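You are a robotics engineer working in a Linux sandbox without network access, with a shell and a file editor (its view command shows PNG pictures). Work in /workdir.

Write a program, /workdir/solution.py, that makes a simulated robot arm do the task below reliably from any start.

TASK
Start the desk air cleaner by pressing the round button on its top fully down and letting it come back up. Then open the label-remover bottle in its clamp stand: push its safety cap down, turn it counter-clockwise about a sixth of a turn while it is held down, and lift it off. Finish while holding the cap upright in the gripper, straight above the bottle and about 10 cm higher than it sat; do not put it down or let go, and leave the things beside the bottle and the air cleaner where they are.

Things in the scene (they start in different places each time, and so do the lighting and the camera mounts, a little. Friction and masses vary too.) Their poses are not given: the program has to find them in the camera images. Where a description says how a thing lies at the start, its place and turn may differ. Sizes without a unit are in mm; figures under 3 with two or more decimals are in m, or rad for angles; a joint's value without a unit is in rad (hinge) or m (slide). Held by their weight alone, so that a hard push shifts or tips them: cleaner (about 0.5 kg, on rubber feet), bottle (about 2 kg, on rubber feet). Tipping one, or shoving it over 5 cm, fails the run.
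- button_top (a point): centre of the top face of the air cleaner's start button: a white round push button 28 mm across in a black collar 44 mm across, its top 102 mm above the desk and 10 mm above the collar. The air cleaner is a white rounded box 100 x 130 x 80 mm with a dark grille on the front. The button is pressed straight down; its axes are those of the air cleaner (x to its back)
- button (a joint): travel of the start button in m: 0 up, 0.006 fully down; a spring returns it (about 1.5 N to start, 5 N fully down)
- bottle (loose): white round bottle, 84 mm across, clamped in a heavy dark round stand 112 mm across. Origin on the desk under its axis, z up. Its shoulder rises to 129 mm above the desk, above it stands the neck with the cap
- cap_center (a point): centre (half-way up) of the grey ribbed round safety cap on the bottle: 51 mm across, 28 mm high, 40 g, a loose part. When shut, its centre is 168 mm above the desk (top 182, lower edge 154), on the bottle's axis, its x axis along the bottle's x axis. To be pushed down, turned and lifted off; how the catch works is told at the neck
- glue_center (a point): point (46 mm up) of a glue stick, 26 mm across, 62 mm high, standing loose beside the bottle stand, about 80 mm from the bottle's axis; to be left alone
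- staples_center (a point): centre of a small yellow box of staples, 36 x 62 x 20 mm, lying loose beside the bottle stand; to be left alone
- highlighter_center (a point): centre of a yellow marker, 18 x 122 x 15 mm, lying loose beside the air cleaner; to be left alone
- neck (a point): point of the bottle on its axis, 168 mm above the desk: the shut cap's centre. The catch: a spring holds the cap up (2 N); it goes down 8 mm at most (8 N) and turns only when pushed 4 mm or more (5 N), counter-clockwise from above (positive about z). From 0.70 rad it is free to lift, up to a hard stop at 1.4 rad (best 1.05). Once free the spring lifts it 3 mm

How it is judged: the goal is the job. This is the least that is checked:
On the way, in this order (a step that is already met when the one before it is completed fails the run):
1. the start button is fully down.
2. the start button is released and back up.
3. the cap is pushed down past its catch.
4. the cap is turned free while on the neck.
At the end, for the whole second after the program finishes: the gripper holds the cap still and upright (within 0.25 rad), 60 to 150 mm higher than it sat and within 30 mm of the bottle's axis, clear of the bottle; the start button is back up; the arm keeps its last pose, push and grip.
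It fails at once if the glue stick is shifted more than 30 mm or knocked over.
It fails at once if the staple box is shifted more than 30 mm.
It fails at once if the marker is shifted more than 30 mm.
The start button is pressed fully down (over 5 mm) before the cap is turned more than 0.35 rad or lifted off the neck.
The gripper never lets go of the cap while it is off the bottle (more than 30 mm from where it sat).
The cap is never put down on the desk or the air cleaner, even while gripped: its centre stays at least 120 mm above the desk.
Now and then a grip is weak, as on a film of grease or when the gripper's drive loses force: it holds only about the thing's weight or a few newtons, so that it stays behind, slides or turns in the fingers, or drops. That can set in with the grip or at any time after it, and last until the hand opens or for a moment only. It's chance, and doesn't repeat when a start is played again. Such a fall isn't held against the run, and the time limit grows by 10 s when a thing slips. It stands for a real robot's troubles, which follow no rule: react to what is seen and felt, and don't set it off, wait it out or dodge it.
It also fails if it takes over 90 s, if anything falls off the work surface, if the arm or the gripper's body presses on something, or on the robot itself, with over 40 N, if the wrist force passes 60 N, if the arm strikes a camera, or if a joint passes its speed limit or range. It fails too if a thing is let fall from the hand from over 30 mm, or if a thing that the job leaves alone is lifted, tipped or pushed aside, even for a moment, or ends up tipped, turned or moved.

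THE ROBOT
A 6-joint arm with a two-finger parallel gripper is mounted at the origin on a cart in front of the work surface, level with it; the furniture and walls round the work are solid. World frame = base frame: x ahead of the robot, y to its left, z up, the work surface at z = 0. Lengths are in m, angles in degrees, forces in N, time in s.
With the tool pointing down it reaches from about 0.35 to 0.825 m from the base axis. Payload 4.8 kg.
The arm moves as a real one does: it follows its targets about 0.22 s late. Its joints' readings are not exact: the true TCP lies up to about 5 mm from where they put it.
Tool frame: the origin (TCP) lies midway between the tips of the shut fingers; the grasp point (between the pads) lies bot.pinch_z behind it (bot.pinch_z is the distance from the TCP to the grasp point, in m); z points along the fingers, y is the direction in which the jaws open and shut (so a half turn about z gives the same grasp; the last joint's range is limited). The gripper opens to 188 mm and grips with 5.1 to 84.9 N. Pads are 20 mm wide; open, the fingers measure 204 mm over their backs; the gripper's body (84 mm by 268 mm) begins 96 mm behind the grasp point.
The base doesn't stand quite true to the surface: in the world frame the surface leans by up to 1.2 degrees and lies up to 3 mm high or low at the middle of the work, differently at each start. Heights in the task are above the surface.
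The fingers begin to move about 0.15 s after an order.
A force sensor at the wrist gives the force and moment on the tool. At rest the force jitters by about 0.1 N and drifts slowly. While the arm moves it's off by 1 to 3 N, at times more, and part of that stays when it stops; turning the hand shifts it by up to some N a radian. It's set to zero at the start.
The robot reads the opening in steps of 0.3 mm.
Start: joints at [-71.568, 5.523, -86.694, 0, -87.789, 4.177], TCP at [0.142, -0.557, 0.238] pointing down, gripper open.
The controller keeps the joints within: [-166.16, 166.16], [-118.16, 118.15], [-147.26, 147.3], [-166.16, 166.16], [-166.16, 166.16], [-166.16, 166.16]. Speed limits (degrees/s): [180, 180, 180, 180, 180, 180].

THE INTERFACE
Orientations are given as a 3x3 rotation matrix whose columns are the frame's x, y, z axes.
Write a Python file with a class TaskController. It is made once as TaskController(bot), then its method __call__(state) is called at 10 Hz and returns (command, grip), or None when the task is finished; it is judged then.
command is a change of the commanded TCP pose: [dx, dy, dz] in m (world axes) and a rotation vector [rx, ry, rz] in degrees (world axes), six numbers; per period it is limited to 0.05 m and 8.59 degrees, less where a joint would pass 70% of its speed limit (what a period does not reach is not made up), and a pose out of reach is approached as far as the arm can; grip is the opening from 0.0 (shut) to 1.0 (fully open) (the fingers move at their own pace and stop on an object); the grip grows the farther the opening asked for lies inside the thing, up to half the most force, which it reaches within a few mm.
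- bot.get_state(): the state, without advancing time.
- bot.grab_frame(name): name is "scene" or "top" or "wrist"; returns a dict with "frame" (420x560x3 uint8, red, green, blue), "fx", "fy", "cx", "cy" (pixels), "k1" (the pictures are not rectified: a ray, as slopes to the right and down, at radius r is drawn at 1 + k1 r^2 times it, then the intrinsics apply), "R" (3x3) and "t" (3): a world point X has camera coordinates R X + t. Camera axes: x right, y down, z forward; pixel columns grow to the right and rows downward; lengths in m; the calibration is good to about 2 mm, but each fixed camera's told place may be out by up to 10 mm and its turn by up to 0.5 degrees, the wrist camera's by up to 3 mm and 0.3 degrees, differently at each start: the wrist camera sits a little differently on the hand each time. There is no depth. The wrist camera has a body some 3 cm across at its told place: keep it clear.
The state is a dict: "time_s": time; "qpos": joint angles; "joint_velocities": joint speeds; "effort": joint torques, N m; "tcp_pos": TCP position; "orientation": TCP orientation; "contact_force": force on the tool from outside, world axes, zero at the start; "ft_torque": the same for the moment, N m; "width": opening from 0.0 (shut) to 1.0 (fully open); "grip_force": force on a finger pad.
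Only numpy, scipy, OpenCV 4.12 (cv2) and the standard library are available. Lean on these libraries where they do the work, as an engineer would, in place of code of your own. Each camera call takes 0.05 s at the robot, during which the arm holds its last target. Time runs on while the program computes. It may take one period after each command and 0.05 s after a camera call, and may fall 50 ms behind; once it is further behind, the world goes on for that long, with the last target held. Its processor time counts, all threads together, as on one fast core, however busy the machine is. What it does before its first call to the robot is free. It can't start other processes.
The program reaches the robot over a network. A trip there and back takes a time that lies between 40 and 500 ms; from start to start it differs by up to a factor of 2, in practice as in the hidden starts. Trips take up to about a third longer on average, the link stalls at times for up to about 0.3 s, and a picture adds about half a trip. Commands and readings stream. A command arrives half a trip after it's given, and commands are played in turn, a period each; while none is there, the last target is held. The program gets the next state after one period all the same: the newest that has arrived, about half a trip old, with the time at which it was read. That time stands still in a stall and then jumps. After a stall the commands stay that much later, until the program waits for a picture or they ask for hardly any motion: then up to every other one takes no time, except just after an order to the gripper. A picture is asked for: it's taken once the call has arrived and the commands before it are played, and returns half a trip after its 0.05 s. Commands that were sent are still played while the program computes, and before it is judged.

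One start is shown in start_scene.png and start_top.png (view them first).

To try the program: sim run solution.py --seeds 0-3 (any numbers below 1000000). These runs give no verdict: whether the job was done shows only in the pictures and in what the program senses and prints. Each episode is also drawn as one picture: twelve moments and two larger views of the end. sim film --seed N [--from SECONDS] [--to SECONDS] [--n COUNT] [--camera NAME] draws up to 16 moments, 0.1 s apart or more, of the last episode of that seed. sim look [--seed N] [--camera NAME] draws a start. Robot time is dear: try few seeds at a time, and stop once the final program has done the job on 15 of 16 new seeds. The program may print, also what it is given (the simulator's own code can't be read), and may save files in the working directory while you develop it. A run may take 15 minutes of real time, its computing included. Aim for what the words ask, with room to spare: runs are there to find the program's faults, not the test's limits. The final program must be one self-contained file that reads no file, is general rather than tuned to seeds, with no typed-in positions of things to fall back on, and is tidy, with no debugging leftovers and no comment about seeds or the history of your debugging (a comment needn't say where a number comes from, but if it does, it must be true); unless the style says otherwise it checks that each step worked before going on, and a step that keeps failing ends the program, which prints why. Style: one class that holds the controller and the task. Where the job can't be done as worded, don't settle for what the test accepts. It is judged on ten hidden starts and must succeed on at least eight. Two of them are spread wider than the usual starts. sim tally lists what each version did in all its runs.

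View /workdir/start_scene.png

View /workdir/start_top.png

```bash
cd /workdir; ls -la; sim --help; nproc; python3 -c "import numpy, scipy, cv2; print(numpy.__version__, scipy.__version__, cv2.__version__)"
```

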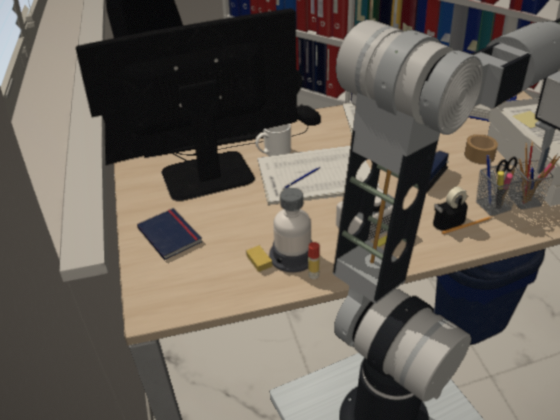

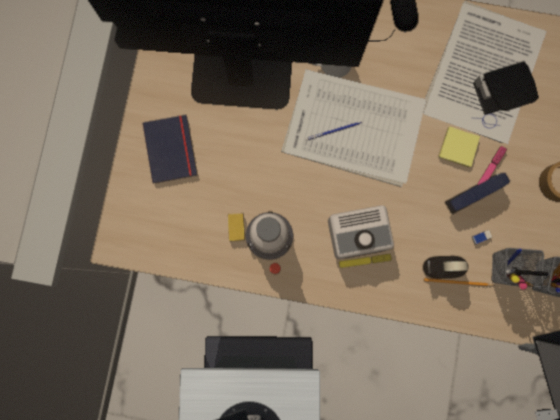

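```text
total 596
drwxr-xr-x  3 agent agent   4096 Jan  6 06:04 .
drwxr-xr-x 23 root  root    4096 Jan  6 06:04 ..
drwxr-xr-x  2 agent agent   4096 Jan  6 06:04 pics
-rw-r--r--  1 agent agent 279050 Jan  1  1970 start_scene.png
-rw-r--r--  1 agent agent 313265 Jan  1  1970 start_top.png
usage: sim [-h] {run,look,film,tally} ...

positional arguments:
  {run,look,film,tally}

options:
  -h, --help            show this help message and exit
4
2.3.5 1.16.1 4.12.0
```

```bash
cd /workdir; for c in run look film tally; do sim $c --help; done; ls pics; for s in 1 2 3 4 5 6; do sim look --seed $s --camera top; done; sim look --seed 1 --camera wrist
```

```text
usage: sim run [-h] [--seeds SEEDS] [--film] program

positional arguments:
  program

options:
  -h, --help     show this help message and exit
  --seeds SEEDS
  --film
usage: sim look [-h] [--seed SEED] [--camera CAMERA]

options:
  -h, --help       show this help message and exit
  --seed SEED
  --camera CAMERA
usage: sim film [-h] [--seed SEED] [--from START] [--to STOP] [--n N]
                [--camera CAMERA]

options:
  -h, --help       show this help message and exit
  --seed SEED
  --from START
  --to STOP
  --n N
  --camera CAMERA
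usage: sim tally [-h] [program]

positional arguments:
  program

options:
  -h, --help  show this help message and exit
picture: /workdir/pics/look_1.png
picture: /workdir/pics/look_2.png
picture: /workdir/pics/look_3.png
picture: /workdir/pics/look_4.png
picture: /workdir/pics/look_5.png
picture: /workdir/pics/look_6.png
picture: /workdir/pics/look_7.png
```

```bash
cd /workdir; python3 -c "
import cv2,numpy as np
a=[cv2.imread(f'pics/look_{i}.png') for i in range(1,8)]
print([x.shape for x in a])
cv2.imwrite('m.png',np.vstack([np.hstack(a[:3]),np.hstack(a[3:6])]))"
```

View /workdir/m.png

View /workdir/pics/look_7.png

```text
[(420, 560, 3), (420, 560, 3), (420, 560, 3), (420, 560, 3), (420, 560, 3), (420, 560, 3), (420, 560, 3)]
```

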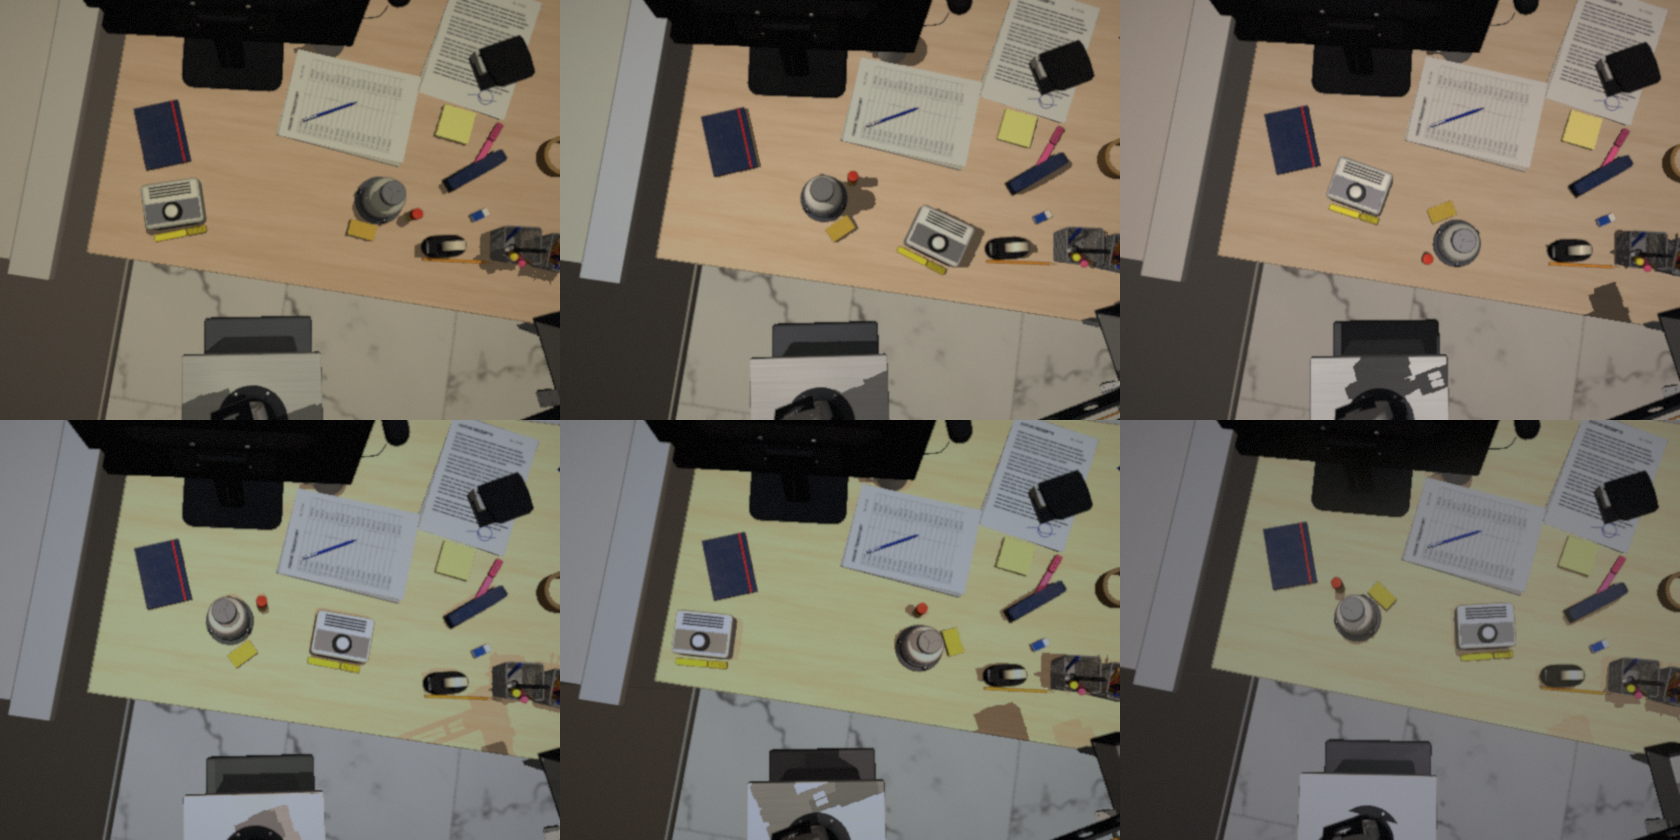

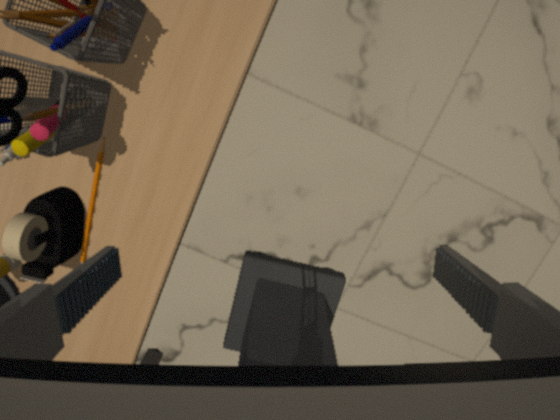

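```bash
cd /workdir; mkdir -p d; cat > probe.py <<'E'
import numpy as np, pickle, time
class TaskController:
    def __init__(s,bot):
        s.bot=bot
        st=bot.get_state()
        d={n:bot.grab_frame(n) for n in ('top','scene','wrist')}
        d['st']=st
        np.set_printoptions(precision=4,suppress=True)
        print(st,bot.pinch_z,[a for a in dir(bot) if a[0]!='_'])
        for n in ('top','scene','wrist'):
            f=d[n]; R=np.array(f['R']);t=np.array(f['t'])
            print(n,{k:v for k,v in f.items() if k not in('frame','R','t')},-R.T@t,R)
        O=np.array(st['orientation']);print('cam in tool',O.T@(-R.T@t-st['tcp_pos']),O.T@R.T)
        print(bot.get_state()['time_s'])
        pickle.dump(d,open('d/p_%d.pkl'%time.time_ns(),'wb'))
    def __call__(s,st): return None
E
sim run probe.py --seeds 0-1; ls d
```

```text
seed 0: ran (3.18 s)
  peaks (forces smoothed over 0.04 s; joint_speed as a share of its limit): {'wrist_N': 2.14, 'joint_speed': 0.01}
  printed:
    {'time_s': 0.0, 'qpos': array([-71.5343,   5.7802, -87.0534,   0.2577, -87.5779,   4.1971]), 'joint_velocities': array([ 0.1226, -0.4418,  0.3465, -0.0533,  0.1822, -0.0068]), 'effort': array([ -0.0756, -22.0963,  19.4234,  -1.2482,  -0.2675,   0.0109]), 'tcp_pos': array([ 0.1431, -0.5556,  0.2323]), 'orientation': array([[ 0.2463, -0.9692,  0.002 ],
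           [-0.9692, -0.2463,  0.0082],
           [-0.0075, -0.004 , -1.    ]]), 'contact_force': array([0., 0., 0.]), 'ft_torque': array([-0.0001, -0.0009,  0.0005]), 'grip_force': 0.0, 'width': 0.9996811224489796} 0.0115 ['MotionError', 'get_state', 'grab_frame', 'pinch_z']
    top {'fx': 612.6315251724732, 'fy': 612.6315251724732, 'cx': 276.5677570130758, 'cy': 206.02032788703096, 'k1': 0.035894891195859764} [ 0.3741 -0.0529  1.4329] [[-0.0002 -1.     -0.0096]
     [-0.9947  0.0012 -0.1025]
     [ 0.1025  0.0095 -0.9947]]
    scene {'fx': 566.5188887889052, 'fy': 566.5188887889052, 'cx': 291.9767073921543, 'cy': 206.1396351190442, 'k1': -0.1892959917662117} [-0.4232  0.3608  0.8961] [[-0.4612 -0.8866 -0.0345]
     [-0.534   0.3084 -0.7873]
     [ 0.7087 -0.3447 -0.6156]]
    wrist {'fx': 366.8049227040536, 'fy': 366.8049227040536, 'cx': 278.8863949397446, 'cy': 210.88329241571492, 'k1': -0.0837627295392214} [ 0.1643 -0.6378  0.4337] [[-0.9692 -0.2462 -0.0048]
     [-0.2383  0.9331  0.2692]
     [-0.0618  0.2621 -0.9631]]
    cam in tool [ 0.0834 -0.0011 -0.202 ] [[-0.0001 -0.9651 -0.262 ]
     [ 1.      0.0002 -0.0009]
     [ 0.0009 -0.262   0.9651]]
    1.7
seed 1: ran (2.48 s)
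  peaks (forces smoothed over 0.04 s; joint_speed as a share of its limit): {'wrist_N': 2.21, 'joint_speed': 0.01}
  printed:
    {'time_s': 0.0, 'qpos': array([-71.7743,   5.7813, -87.0608,   0.2581, -87.5774,   4.1918]), 'joint_velocities': array([-0.1184, -0.3077,  0.4385, -0.319 ,  0.2824,  0.0927]), 'effort': array([  0.4032, -22.3424,  19.6407,  -1.2036,  -0.2541,   0.0256]), 'tcp_pos': array([ 0.1408, -0.5561,  0.2322]), 'orientation': array([[ 0.2423, -0.9702,  0.002 ],
           [-0.9702, -0.2423,  0.0084],
           [-0.0076, -0.004 , -1.    ]]), 'contact_force': array([0., 0., 0.]), 'ft_torque': array([0.0105, 0.007 , 0.004 ]), 'grip_force': 0.0, 'width': 0.9996811224489796} 0.0115 ['MotionError', 'get_state', 'grab_frame', 'pinch_z']
    top {'fx': 612.6315251724732, 'fy': 612.6315251724732, 'cx': 276.5677570130758, 'cy': 206.02032788703096, 'k1': 0.035894891195859764} [ 0.392  -0.0446  1.4242] [[-0.0191 -0.9998  0.0039]
     [-0.9979  0.0188 -0.0623]
     [ 0.0622 -0.0051 -0.9981]]
    scene {'fx': 566.5188887889052, 'fy': 566.5188887889052, 'cx': 291.9767073921543, 'cy': 206.1396351190442, 'k1': -0.1892959917662117} [-0.3908  0.3913  0.9014] [[-0.4253 -0.9051  0.0013]
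     [-0.559   0.2615 -0.7869]
     [ 0.7118 -0.3354 -0.6171]]
    wrist {'fx': 366.8049227040536, 'fy': 366.8049227040536, 'cx': 278.8863949397446, 'cy': 210.88329241571492, 'k1': -0.0837627295392214} [ 0.1616 -0.6385  0.4337] [[-0.9702 -0.2422 -0.0048]
     [-0.2345  0.9341  0.2692]
     [-0.0607  0.2623 -0.9631]]
    cam in tool [ 0.0834 -0.001  -0.2021] [[-0.0001 -0.9651 -0.2619]
     [ 1.      0.0001 -0.0009]
     [ 0.0009 -0.2619  0.9651]]
    1.075
2 run
p_1799215583127961095.pkl
p_1799215583917360703.pkl
```

```bash
cd /workdir; python3 -c "
import cv2,numpy as np
a=[cv2.imread(f'pics/look_{i}.png') for i in range(1,7)]
P=[((382,198),(172,208)),((265,195),(378,238)),((338,242),(238,188)),((230,198),(342,220)),((360,226),(142,218)),((238,196),(366,210))]
r=lambda im,p:cv2.resize(im[p[1]-45:p[1]+45,p[0]-45:p[0]+45],(300,300),interpolation=cv2.INTER_CUBIC)
cv2.imwrite('m.png',np.vstack([np.hstack([r(x,p[k]) for x,p in zip(a,P)]) for k in (0,1)]))"; sim look --seed 5 --camera scene; sim look --seed 5
```

View /workdir/m.png

```bash
cd /workdir; ls -lat pics
```

```text
picture: /workdir/pics/look_8.png
picture: /workdir/pics/look_9.png
```

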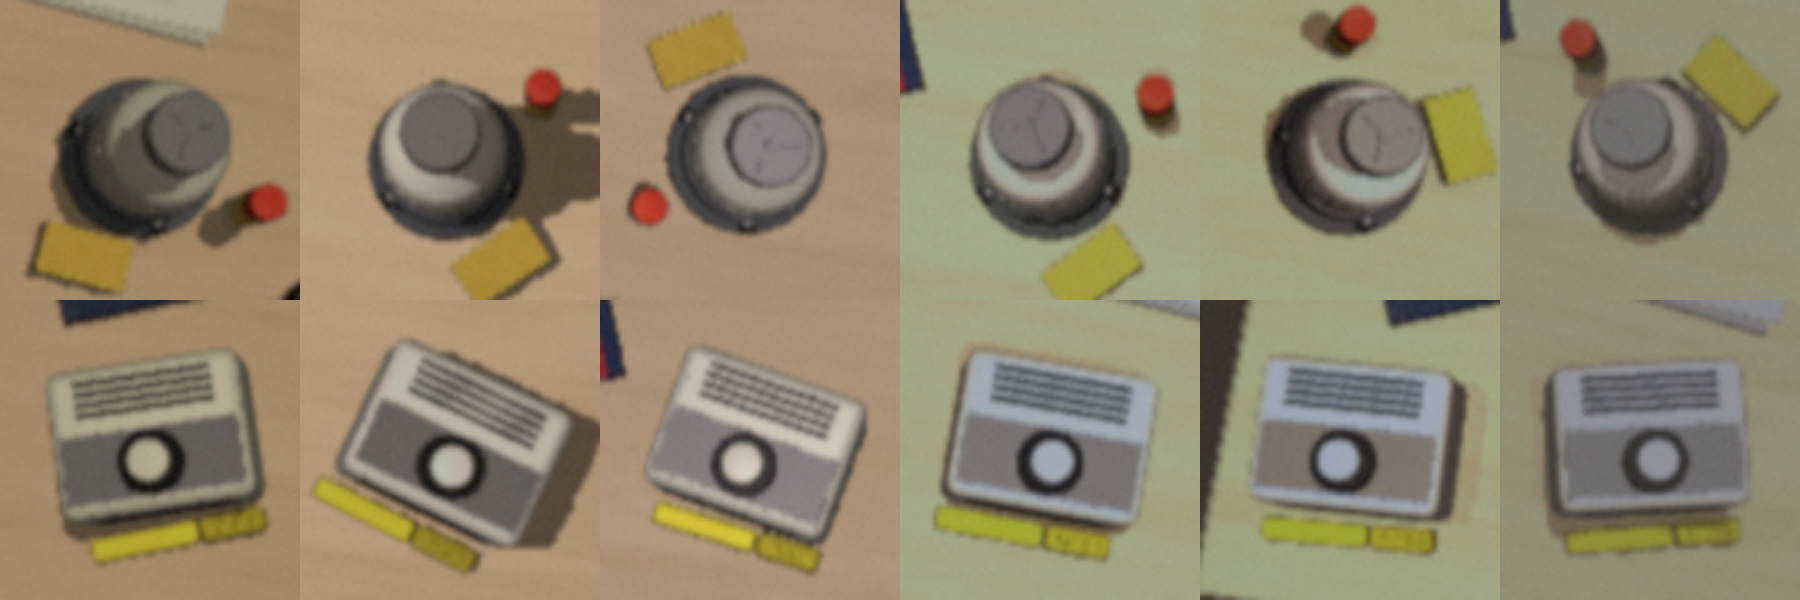

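```text
total 2812
-rw-r--r-- 1 agent agent 291663 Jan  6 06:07 look_9.png
drwxr-xr-x 2 agent agent   4096 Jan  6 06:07 .
-rw-r--r-- 1 agent agent 291663 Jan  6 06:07 look_8.png
drwxr-xr-x 4 agent agent   4096 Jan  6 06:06 ..
-rw-r--r-- 1 agent agent 372452 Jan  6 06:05 look_7.png
-rw-r--r-- 1 agent agent 311332 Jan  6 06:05 look_6.png
-rw-r--r-- 1 agent agent 318265 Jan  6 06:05 look_5.png
-rw-r--r-- 1 agent agent 317502 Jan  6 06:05 look_4.png
-rw-r--r-- 1 agent agent 317930 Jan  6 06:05 look_3.png
-rw-r--r-- 1 agent agent 319312 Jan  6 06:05 look_2.png
-rw-r--r-- 1 agent agent 311877 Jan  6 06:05 look_1.png
```

```bash
cd /workdir; mkdir -p tops; for s in $(seq 0 47); do f=$(sim look --seed $s --camera top | awk '{print $2}'); mv $f tops/$s.png; done
cat > vis.py <<'E'
import numpy as np, cv2
def project(cam,P):
    c=P@np.asarray(cam['R']).T+cam['t']
    s=c[...,:2]/c[...,2:]
    s=s*(1+cam['k1']*(s**2).sum(-1,keepdims=True))
    return s*[cam['fx'],cam['fy']]+[cam['cx'],cam['cy']]
def plan(cam,img,xs,ys,z):
    X,Y=np.meshgrid(xs,ys,indexing='ij')
    uv=project(cam,np.dstack([X,Y,np.full_like(X,z)])).astype(np.float32)
    return cv2.remap(img,uv,None,cv2.INTER_LINEAR,borderMode=cv2.BORDER_REPLICATE)
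def ring(view,r,sign,soft=0.03):
    gx=cv2.Sobel(view,cv2.CV_32F,0,1,scale=1/8);gy=cv2.Sobel(view,cv2.CV_32F,1,0,scale=1/8)
    n=int(r+3);i,j=np.mgrid[-n:n+1,-n:n+1];a=np.arctan2(j,i)
    w=np.exp(-0.5*((np.hypot(i,j)-r)/0.7)**2);w/=w.sum()
    m=gx*gx+gy*gy+soft**2
    if sign:
        m=np.sqrt(m)
        return sign*(cv2.filter2D(gx/m,-1,w*np.cos(a))+cv2.filter2D(gy/m,-1,w*np.sin(a)))
    return cv2.filter2D((gx*gx-gy*gy)/m,-1,w*np.cos(2*a))+cv2.filter2D(2*gx*gy/m,-1,w*np.sin(2*a))
BUTTON=[(.102,.014,-1),(.092,.022,1),(.092,.018,None)][:2]
BOTTLE=[(.182,.0255,0),(.1,.042,0),(.02,.056,1)]
def search(cam,model,xs,ys):
    g=np.log(cv2.cvtColor(cam['frame'],cv2.COLOR_RGB2GRAY).astype(np.float32)+10)
    res=xs[1]-xs[0]
    parts=[ring(plan(cam,g,xs,ys,z),r/res,s) for z,r,s in model]
    S=sum(parts)/len(parts)
    i,j=np.unravel_index(S.argmax(),S.shape);b=S[i,j]
    S2=S.copy();cv2.circle(S2,(int(j),int(i)),int(.03/res),0,-1)
    return np.array([xs[i],ys[j]]),b,S2.max(),[p[i,j] for p in parts]
E
cat > t1.py <<'E'
from vis import *
import pickle,glob,time
np.set_printoptions(precision=3,suppress=True)
cam=pickle.load(open(sorted(glob.glob('d/p_*'))[1],'rb'))['top']
xs=np.arange(.2,.8,.002);ys=np.arange(-.55,.55,.002);T=[]
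for s in range(48):
    im=cv2.imread(f'tops/{s}.png');cam['frame']=im[...,::-1].copy()
    t=time.time();a=search(cam,BUTTON,xs,ys);b=search(cam,BOTTLE,xs,ys)
    print(s,a[0],np.array(a[1:3]),b[0],np.array(b[1:3]),np.array(b[3]),'%.3f %.2f'%(np.linalg.norm(a[0]-b[0]),time.time()-t))
    for p,z in((a[0],.102),(b[0],.182)):
        u=project(cam,np.r_[p,z]);cv2.circle(im,tuple(int(round(x)) for x in u),2,(0,0,255),-1)
    T.append(cv2.resize(im[120:320,60:460],None,fx=.75,fy=.75))
cv2.imwrite('m.png',np.vstack([np.hstack(T[i:i+6]) for i in range(0,48,6)]))
E
python3 t1.py
```

View /workdir/m.png

View /workdir/pics/look_8.png

```text
0 [ 0.466 -0.168] [0.974 0.64 ] [0.554 0.04 ] [0.795 0.332] [0.715 0.754 0.915] 0.226 0.55
1 [0.502 0.19 ] [0.962 0.652] [ 0.534 -0.282] [0.663 0.337] [0.701 0.684 0.605] 0.473 0.48
2 [ 0.432 -0.26 ] [0.973 0.538] [ 0.538 -0.01 ] [0.772 0.327] [0.675 0.728 0.914] 0.272 0.51
3 [0.544 0.05 ] [0.973 0.662] [ 0.434 -0.18 ] [0.766 0.313] [0.617 0.78  0.901] 0.255 0.57
4 [ 0.474 -0.182] [0.977 0.636] [0.538 0.07 ] [0.799 0.324] [0.693 0.824 0.881] 0.260 0.56
5 [0.48  0.262] [0.965 0.652] [ 0.472 -0.234] [0.679 0.333] [0.588 0.721 0.727] 0.496 0.52
6 [ 0.496 -0.238] [0.952 0.567] [0.54  0.054] [0.674 0.362] [0.503 0.659 0.862] 0.295 0.56
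7 [0.476 0.068] [0.973 0.696] [ 0.504 -0.216] [0.706 0.33 ] [0.707 0.772 0.638] 0.285 0.59
8 [ 0.502 -0.174] [0.97  0.694] [0.508 0.122] [0.768 0.338] [0.644 0.787 0.872] 0.296 0.45
9 [0.468 0.134] [0.973 0.618] [ 0.54  -0.082] [0.709 0.341] [0.554 0.748 0.824] 0.228 0.44
10 [ 0.482 -0.23 ] [0.965 0.702] [0.568 0.056] [0.765 0.354] [0.615 0.751 0.928] 0.299 0.49
11 [ 0.476 -0.238] [0.961 0.568] [0.446 0.056] [0.837 0.35 ] [0.79  0.824 0.896] 0.296 0.52
12 [0.482 0.198] [0.973 0.632] [ 0.41  -0.174] [0.786 0.331] [0.773 0.697 0.888] 0.379 0.52
13 [ 0.492 -0.294] [0.963 0.592] [0.476 0.088] [0.749 0.325] [0.693 0.753 0.803] 0.382 0.52
14 [0.44  0.124] [0.968 0.597] [ 0.422 -0.142] [0.858 0.322] [0.715 0.898 0.96 ] 0.267 0.50
15 [ 0.436 -0.228] [0.957 0.575] [0.544 0.092] [0.759 0.339] [0.68  0.77  0.828] 0.338 0.52
16 [0.57  0.004] [0.966 0.653] [ 0.502 -0.246] [0.671 0.363] [0.543 0.657 0.814] 0.259 0.49
17 [ 0.414 -0.206] [0.96  0.581] [0.472 0.028] [0.831 0.32 ] [0.715 0.889 0.891] 0.241 0.41
18 [0.56  0.042] [0.961 0.631] [ 0.516 -0.13 ] [0.814 0.327] [0.721 0.803 0.919] 0.178 0.44
19 [0.458 0.084] [0.968 0.617] [ 0.502 -0.278] [0.673 0.322] [0.567 0.675 0.777] 0.365 0.42
20 [0.536 0.036] [0.959 0.576] [ 0.502 -0.258] [0.677 0.307] [0.78  0.55  0.702] 0.296 0.42
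21 [ 0.476 -0.124] [0.965 0.626] [0.58  0.064] [0.746 0.315] [0.633 0.719 0.885] 0.215 0.47
22 [0.472 0.1  ] [0.977 0.607] [ 0.488 -0.09 ] [0.837 0.343] [0.774 0.811 0.924] 0.191 0.46
23 [ 0.412 -0.156] [0.97  0.612] [0.52  0.192] [0.656 0.321] [0.64  0.649 0.681] 0.364 0.51
24 [0.562 0.024] [0.966 0.58 ] [ 0.42  -0.234] [0.719 0.403] [0.503 0.778 0.875] 0.294 0.50
25 [ 0.414 -0.19 ] [0.964 0.537] [ 0.496 -0.034] [0.768 0.32 ] [0.686 0.883 0.736] 0.176 0.51
26 [ 0.402 -0.132] [0.975 0.588] [0.488 0.054] [0.778 0.33 ] [0.638 0.763 0.932] 0.205 0.49
27 [ 0.528 -0.012] [0.97  0.622] [ 0.534 -0.204] [0.652 0.329] [0.625 0.61  0.721] 0.192 0.52
28 [ 0.492 -0.214] [0.966 0.698] [0.494 0.104] [0.771 0.36 ] [0.625 0.785 0.904] 0.318 0.49
29 [ 0.41  -0.268] [0.975 0.596] [0.478 0.046] [0.843 0.343] [0.812 0.764 0.954] 0.321 0.50
30 [ 0.444 -0.196] [0.974 0.527] [0.596 0.03 ] [0.687 0.308] [0.702 0.684 0.677] 0.272 0.53
31 [0.462 0.128] [0.973 0.618] [ 0.506 -0.204] [0.645 0.384] [0.612 0.551 0.772] 0.335 0.60
32 [0.54  0.038] [0.978 0.687] [ 0.412 -0.23 ] [0.676 0.327] [0.64  0.583 0.804] 0.297 0.59
33 [0.46  0.152] [0.971 0.554] [ 0.44 -0.24] [0.769 0.348] [0.841 0.768 0.698] 0.393 0.54
34 [ 0.516 -0.262] [0.959 0.572] [0.484 0.086] [0.699 0.341] [0.542 0.723 0.831] 0.349 0.48
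35 [0.554 0.034] [0.967 0.58 ] [ 0.396 -0.256] [0.724 0.319] [0.661 0.653 0.857] 0.330 0.56
36 [ 0.426 -0.226] [0.965 0.562] [0.446 0.004] [0.83  0.377] [0.744 0.855 0.891] 0.231 0.51
37 [0.46  0.204] [0.962 0.634] [ 0.444 -0.16 ] [0.824 0.379] [0.72  0.793 0.96 ] 0.364 0.50
38 [ 0.504 -0.29 ] [0.961 0.565] [0.534 0.032] [0.67  0.333] [0.61 0.66 0.74] 0.323 0.50
39 [0.602 0.018] [0.969 0.568] [ 0.46  -0.098] [0.824 0.335] [0.681 0.862 0.93 ] 0.183 0.47
40 [0.482 0.132] [0.952 0.559] [ 0.454 -0.154] [0.799 0.359] [0.596 0.845 0.957] 0.287 0.55
41 [ 0.448 -0.278] [0.947 0.514] [0.488 0.202] [0.689 0.319] [0.716 0.778 0.575] 0.482 0.57
42 [ 0.474 -0.172] [0.973 0.565] [0.482 0.108] [0.648 0.415] [0.525 0.686 0.733] 0.280 0.54
43 [ 0.458 -0.238] [0.976 0.681] [ 0.588 -0.04 ] [0.771 0.325] [0.58  0.799 0.934] 0.237 0.61
44 [ 0.444 -0.224] [0.977 0.683] [0.462 0.016] [0.88  0.355] [0.758 0.927 0.954] 0.241 0.45
45 [ 0.444 -0.29 ] [0.974 0.617] [0.56  0.044] [0.762 0.38 ] [0.842 0.629 0.816] 0.354 0.51
46 [ 0.45  -0.252] [0.969 0.547] [0.67  0.042] [0.656 0.38 ] [0.681 0.698 0.588] 0.367 0.62
47 [ 0.474 -0.124] [0.984 0.64 ] [0.498 0.214] [0.622 0.328] [0.641 0.596 0.629] 0.339 0.46
```

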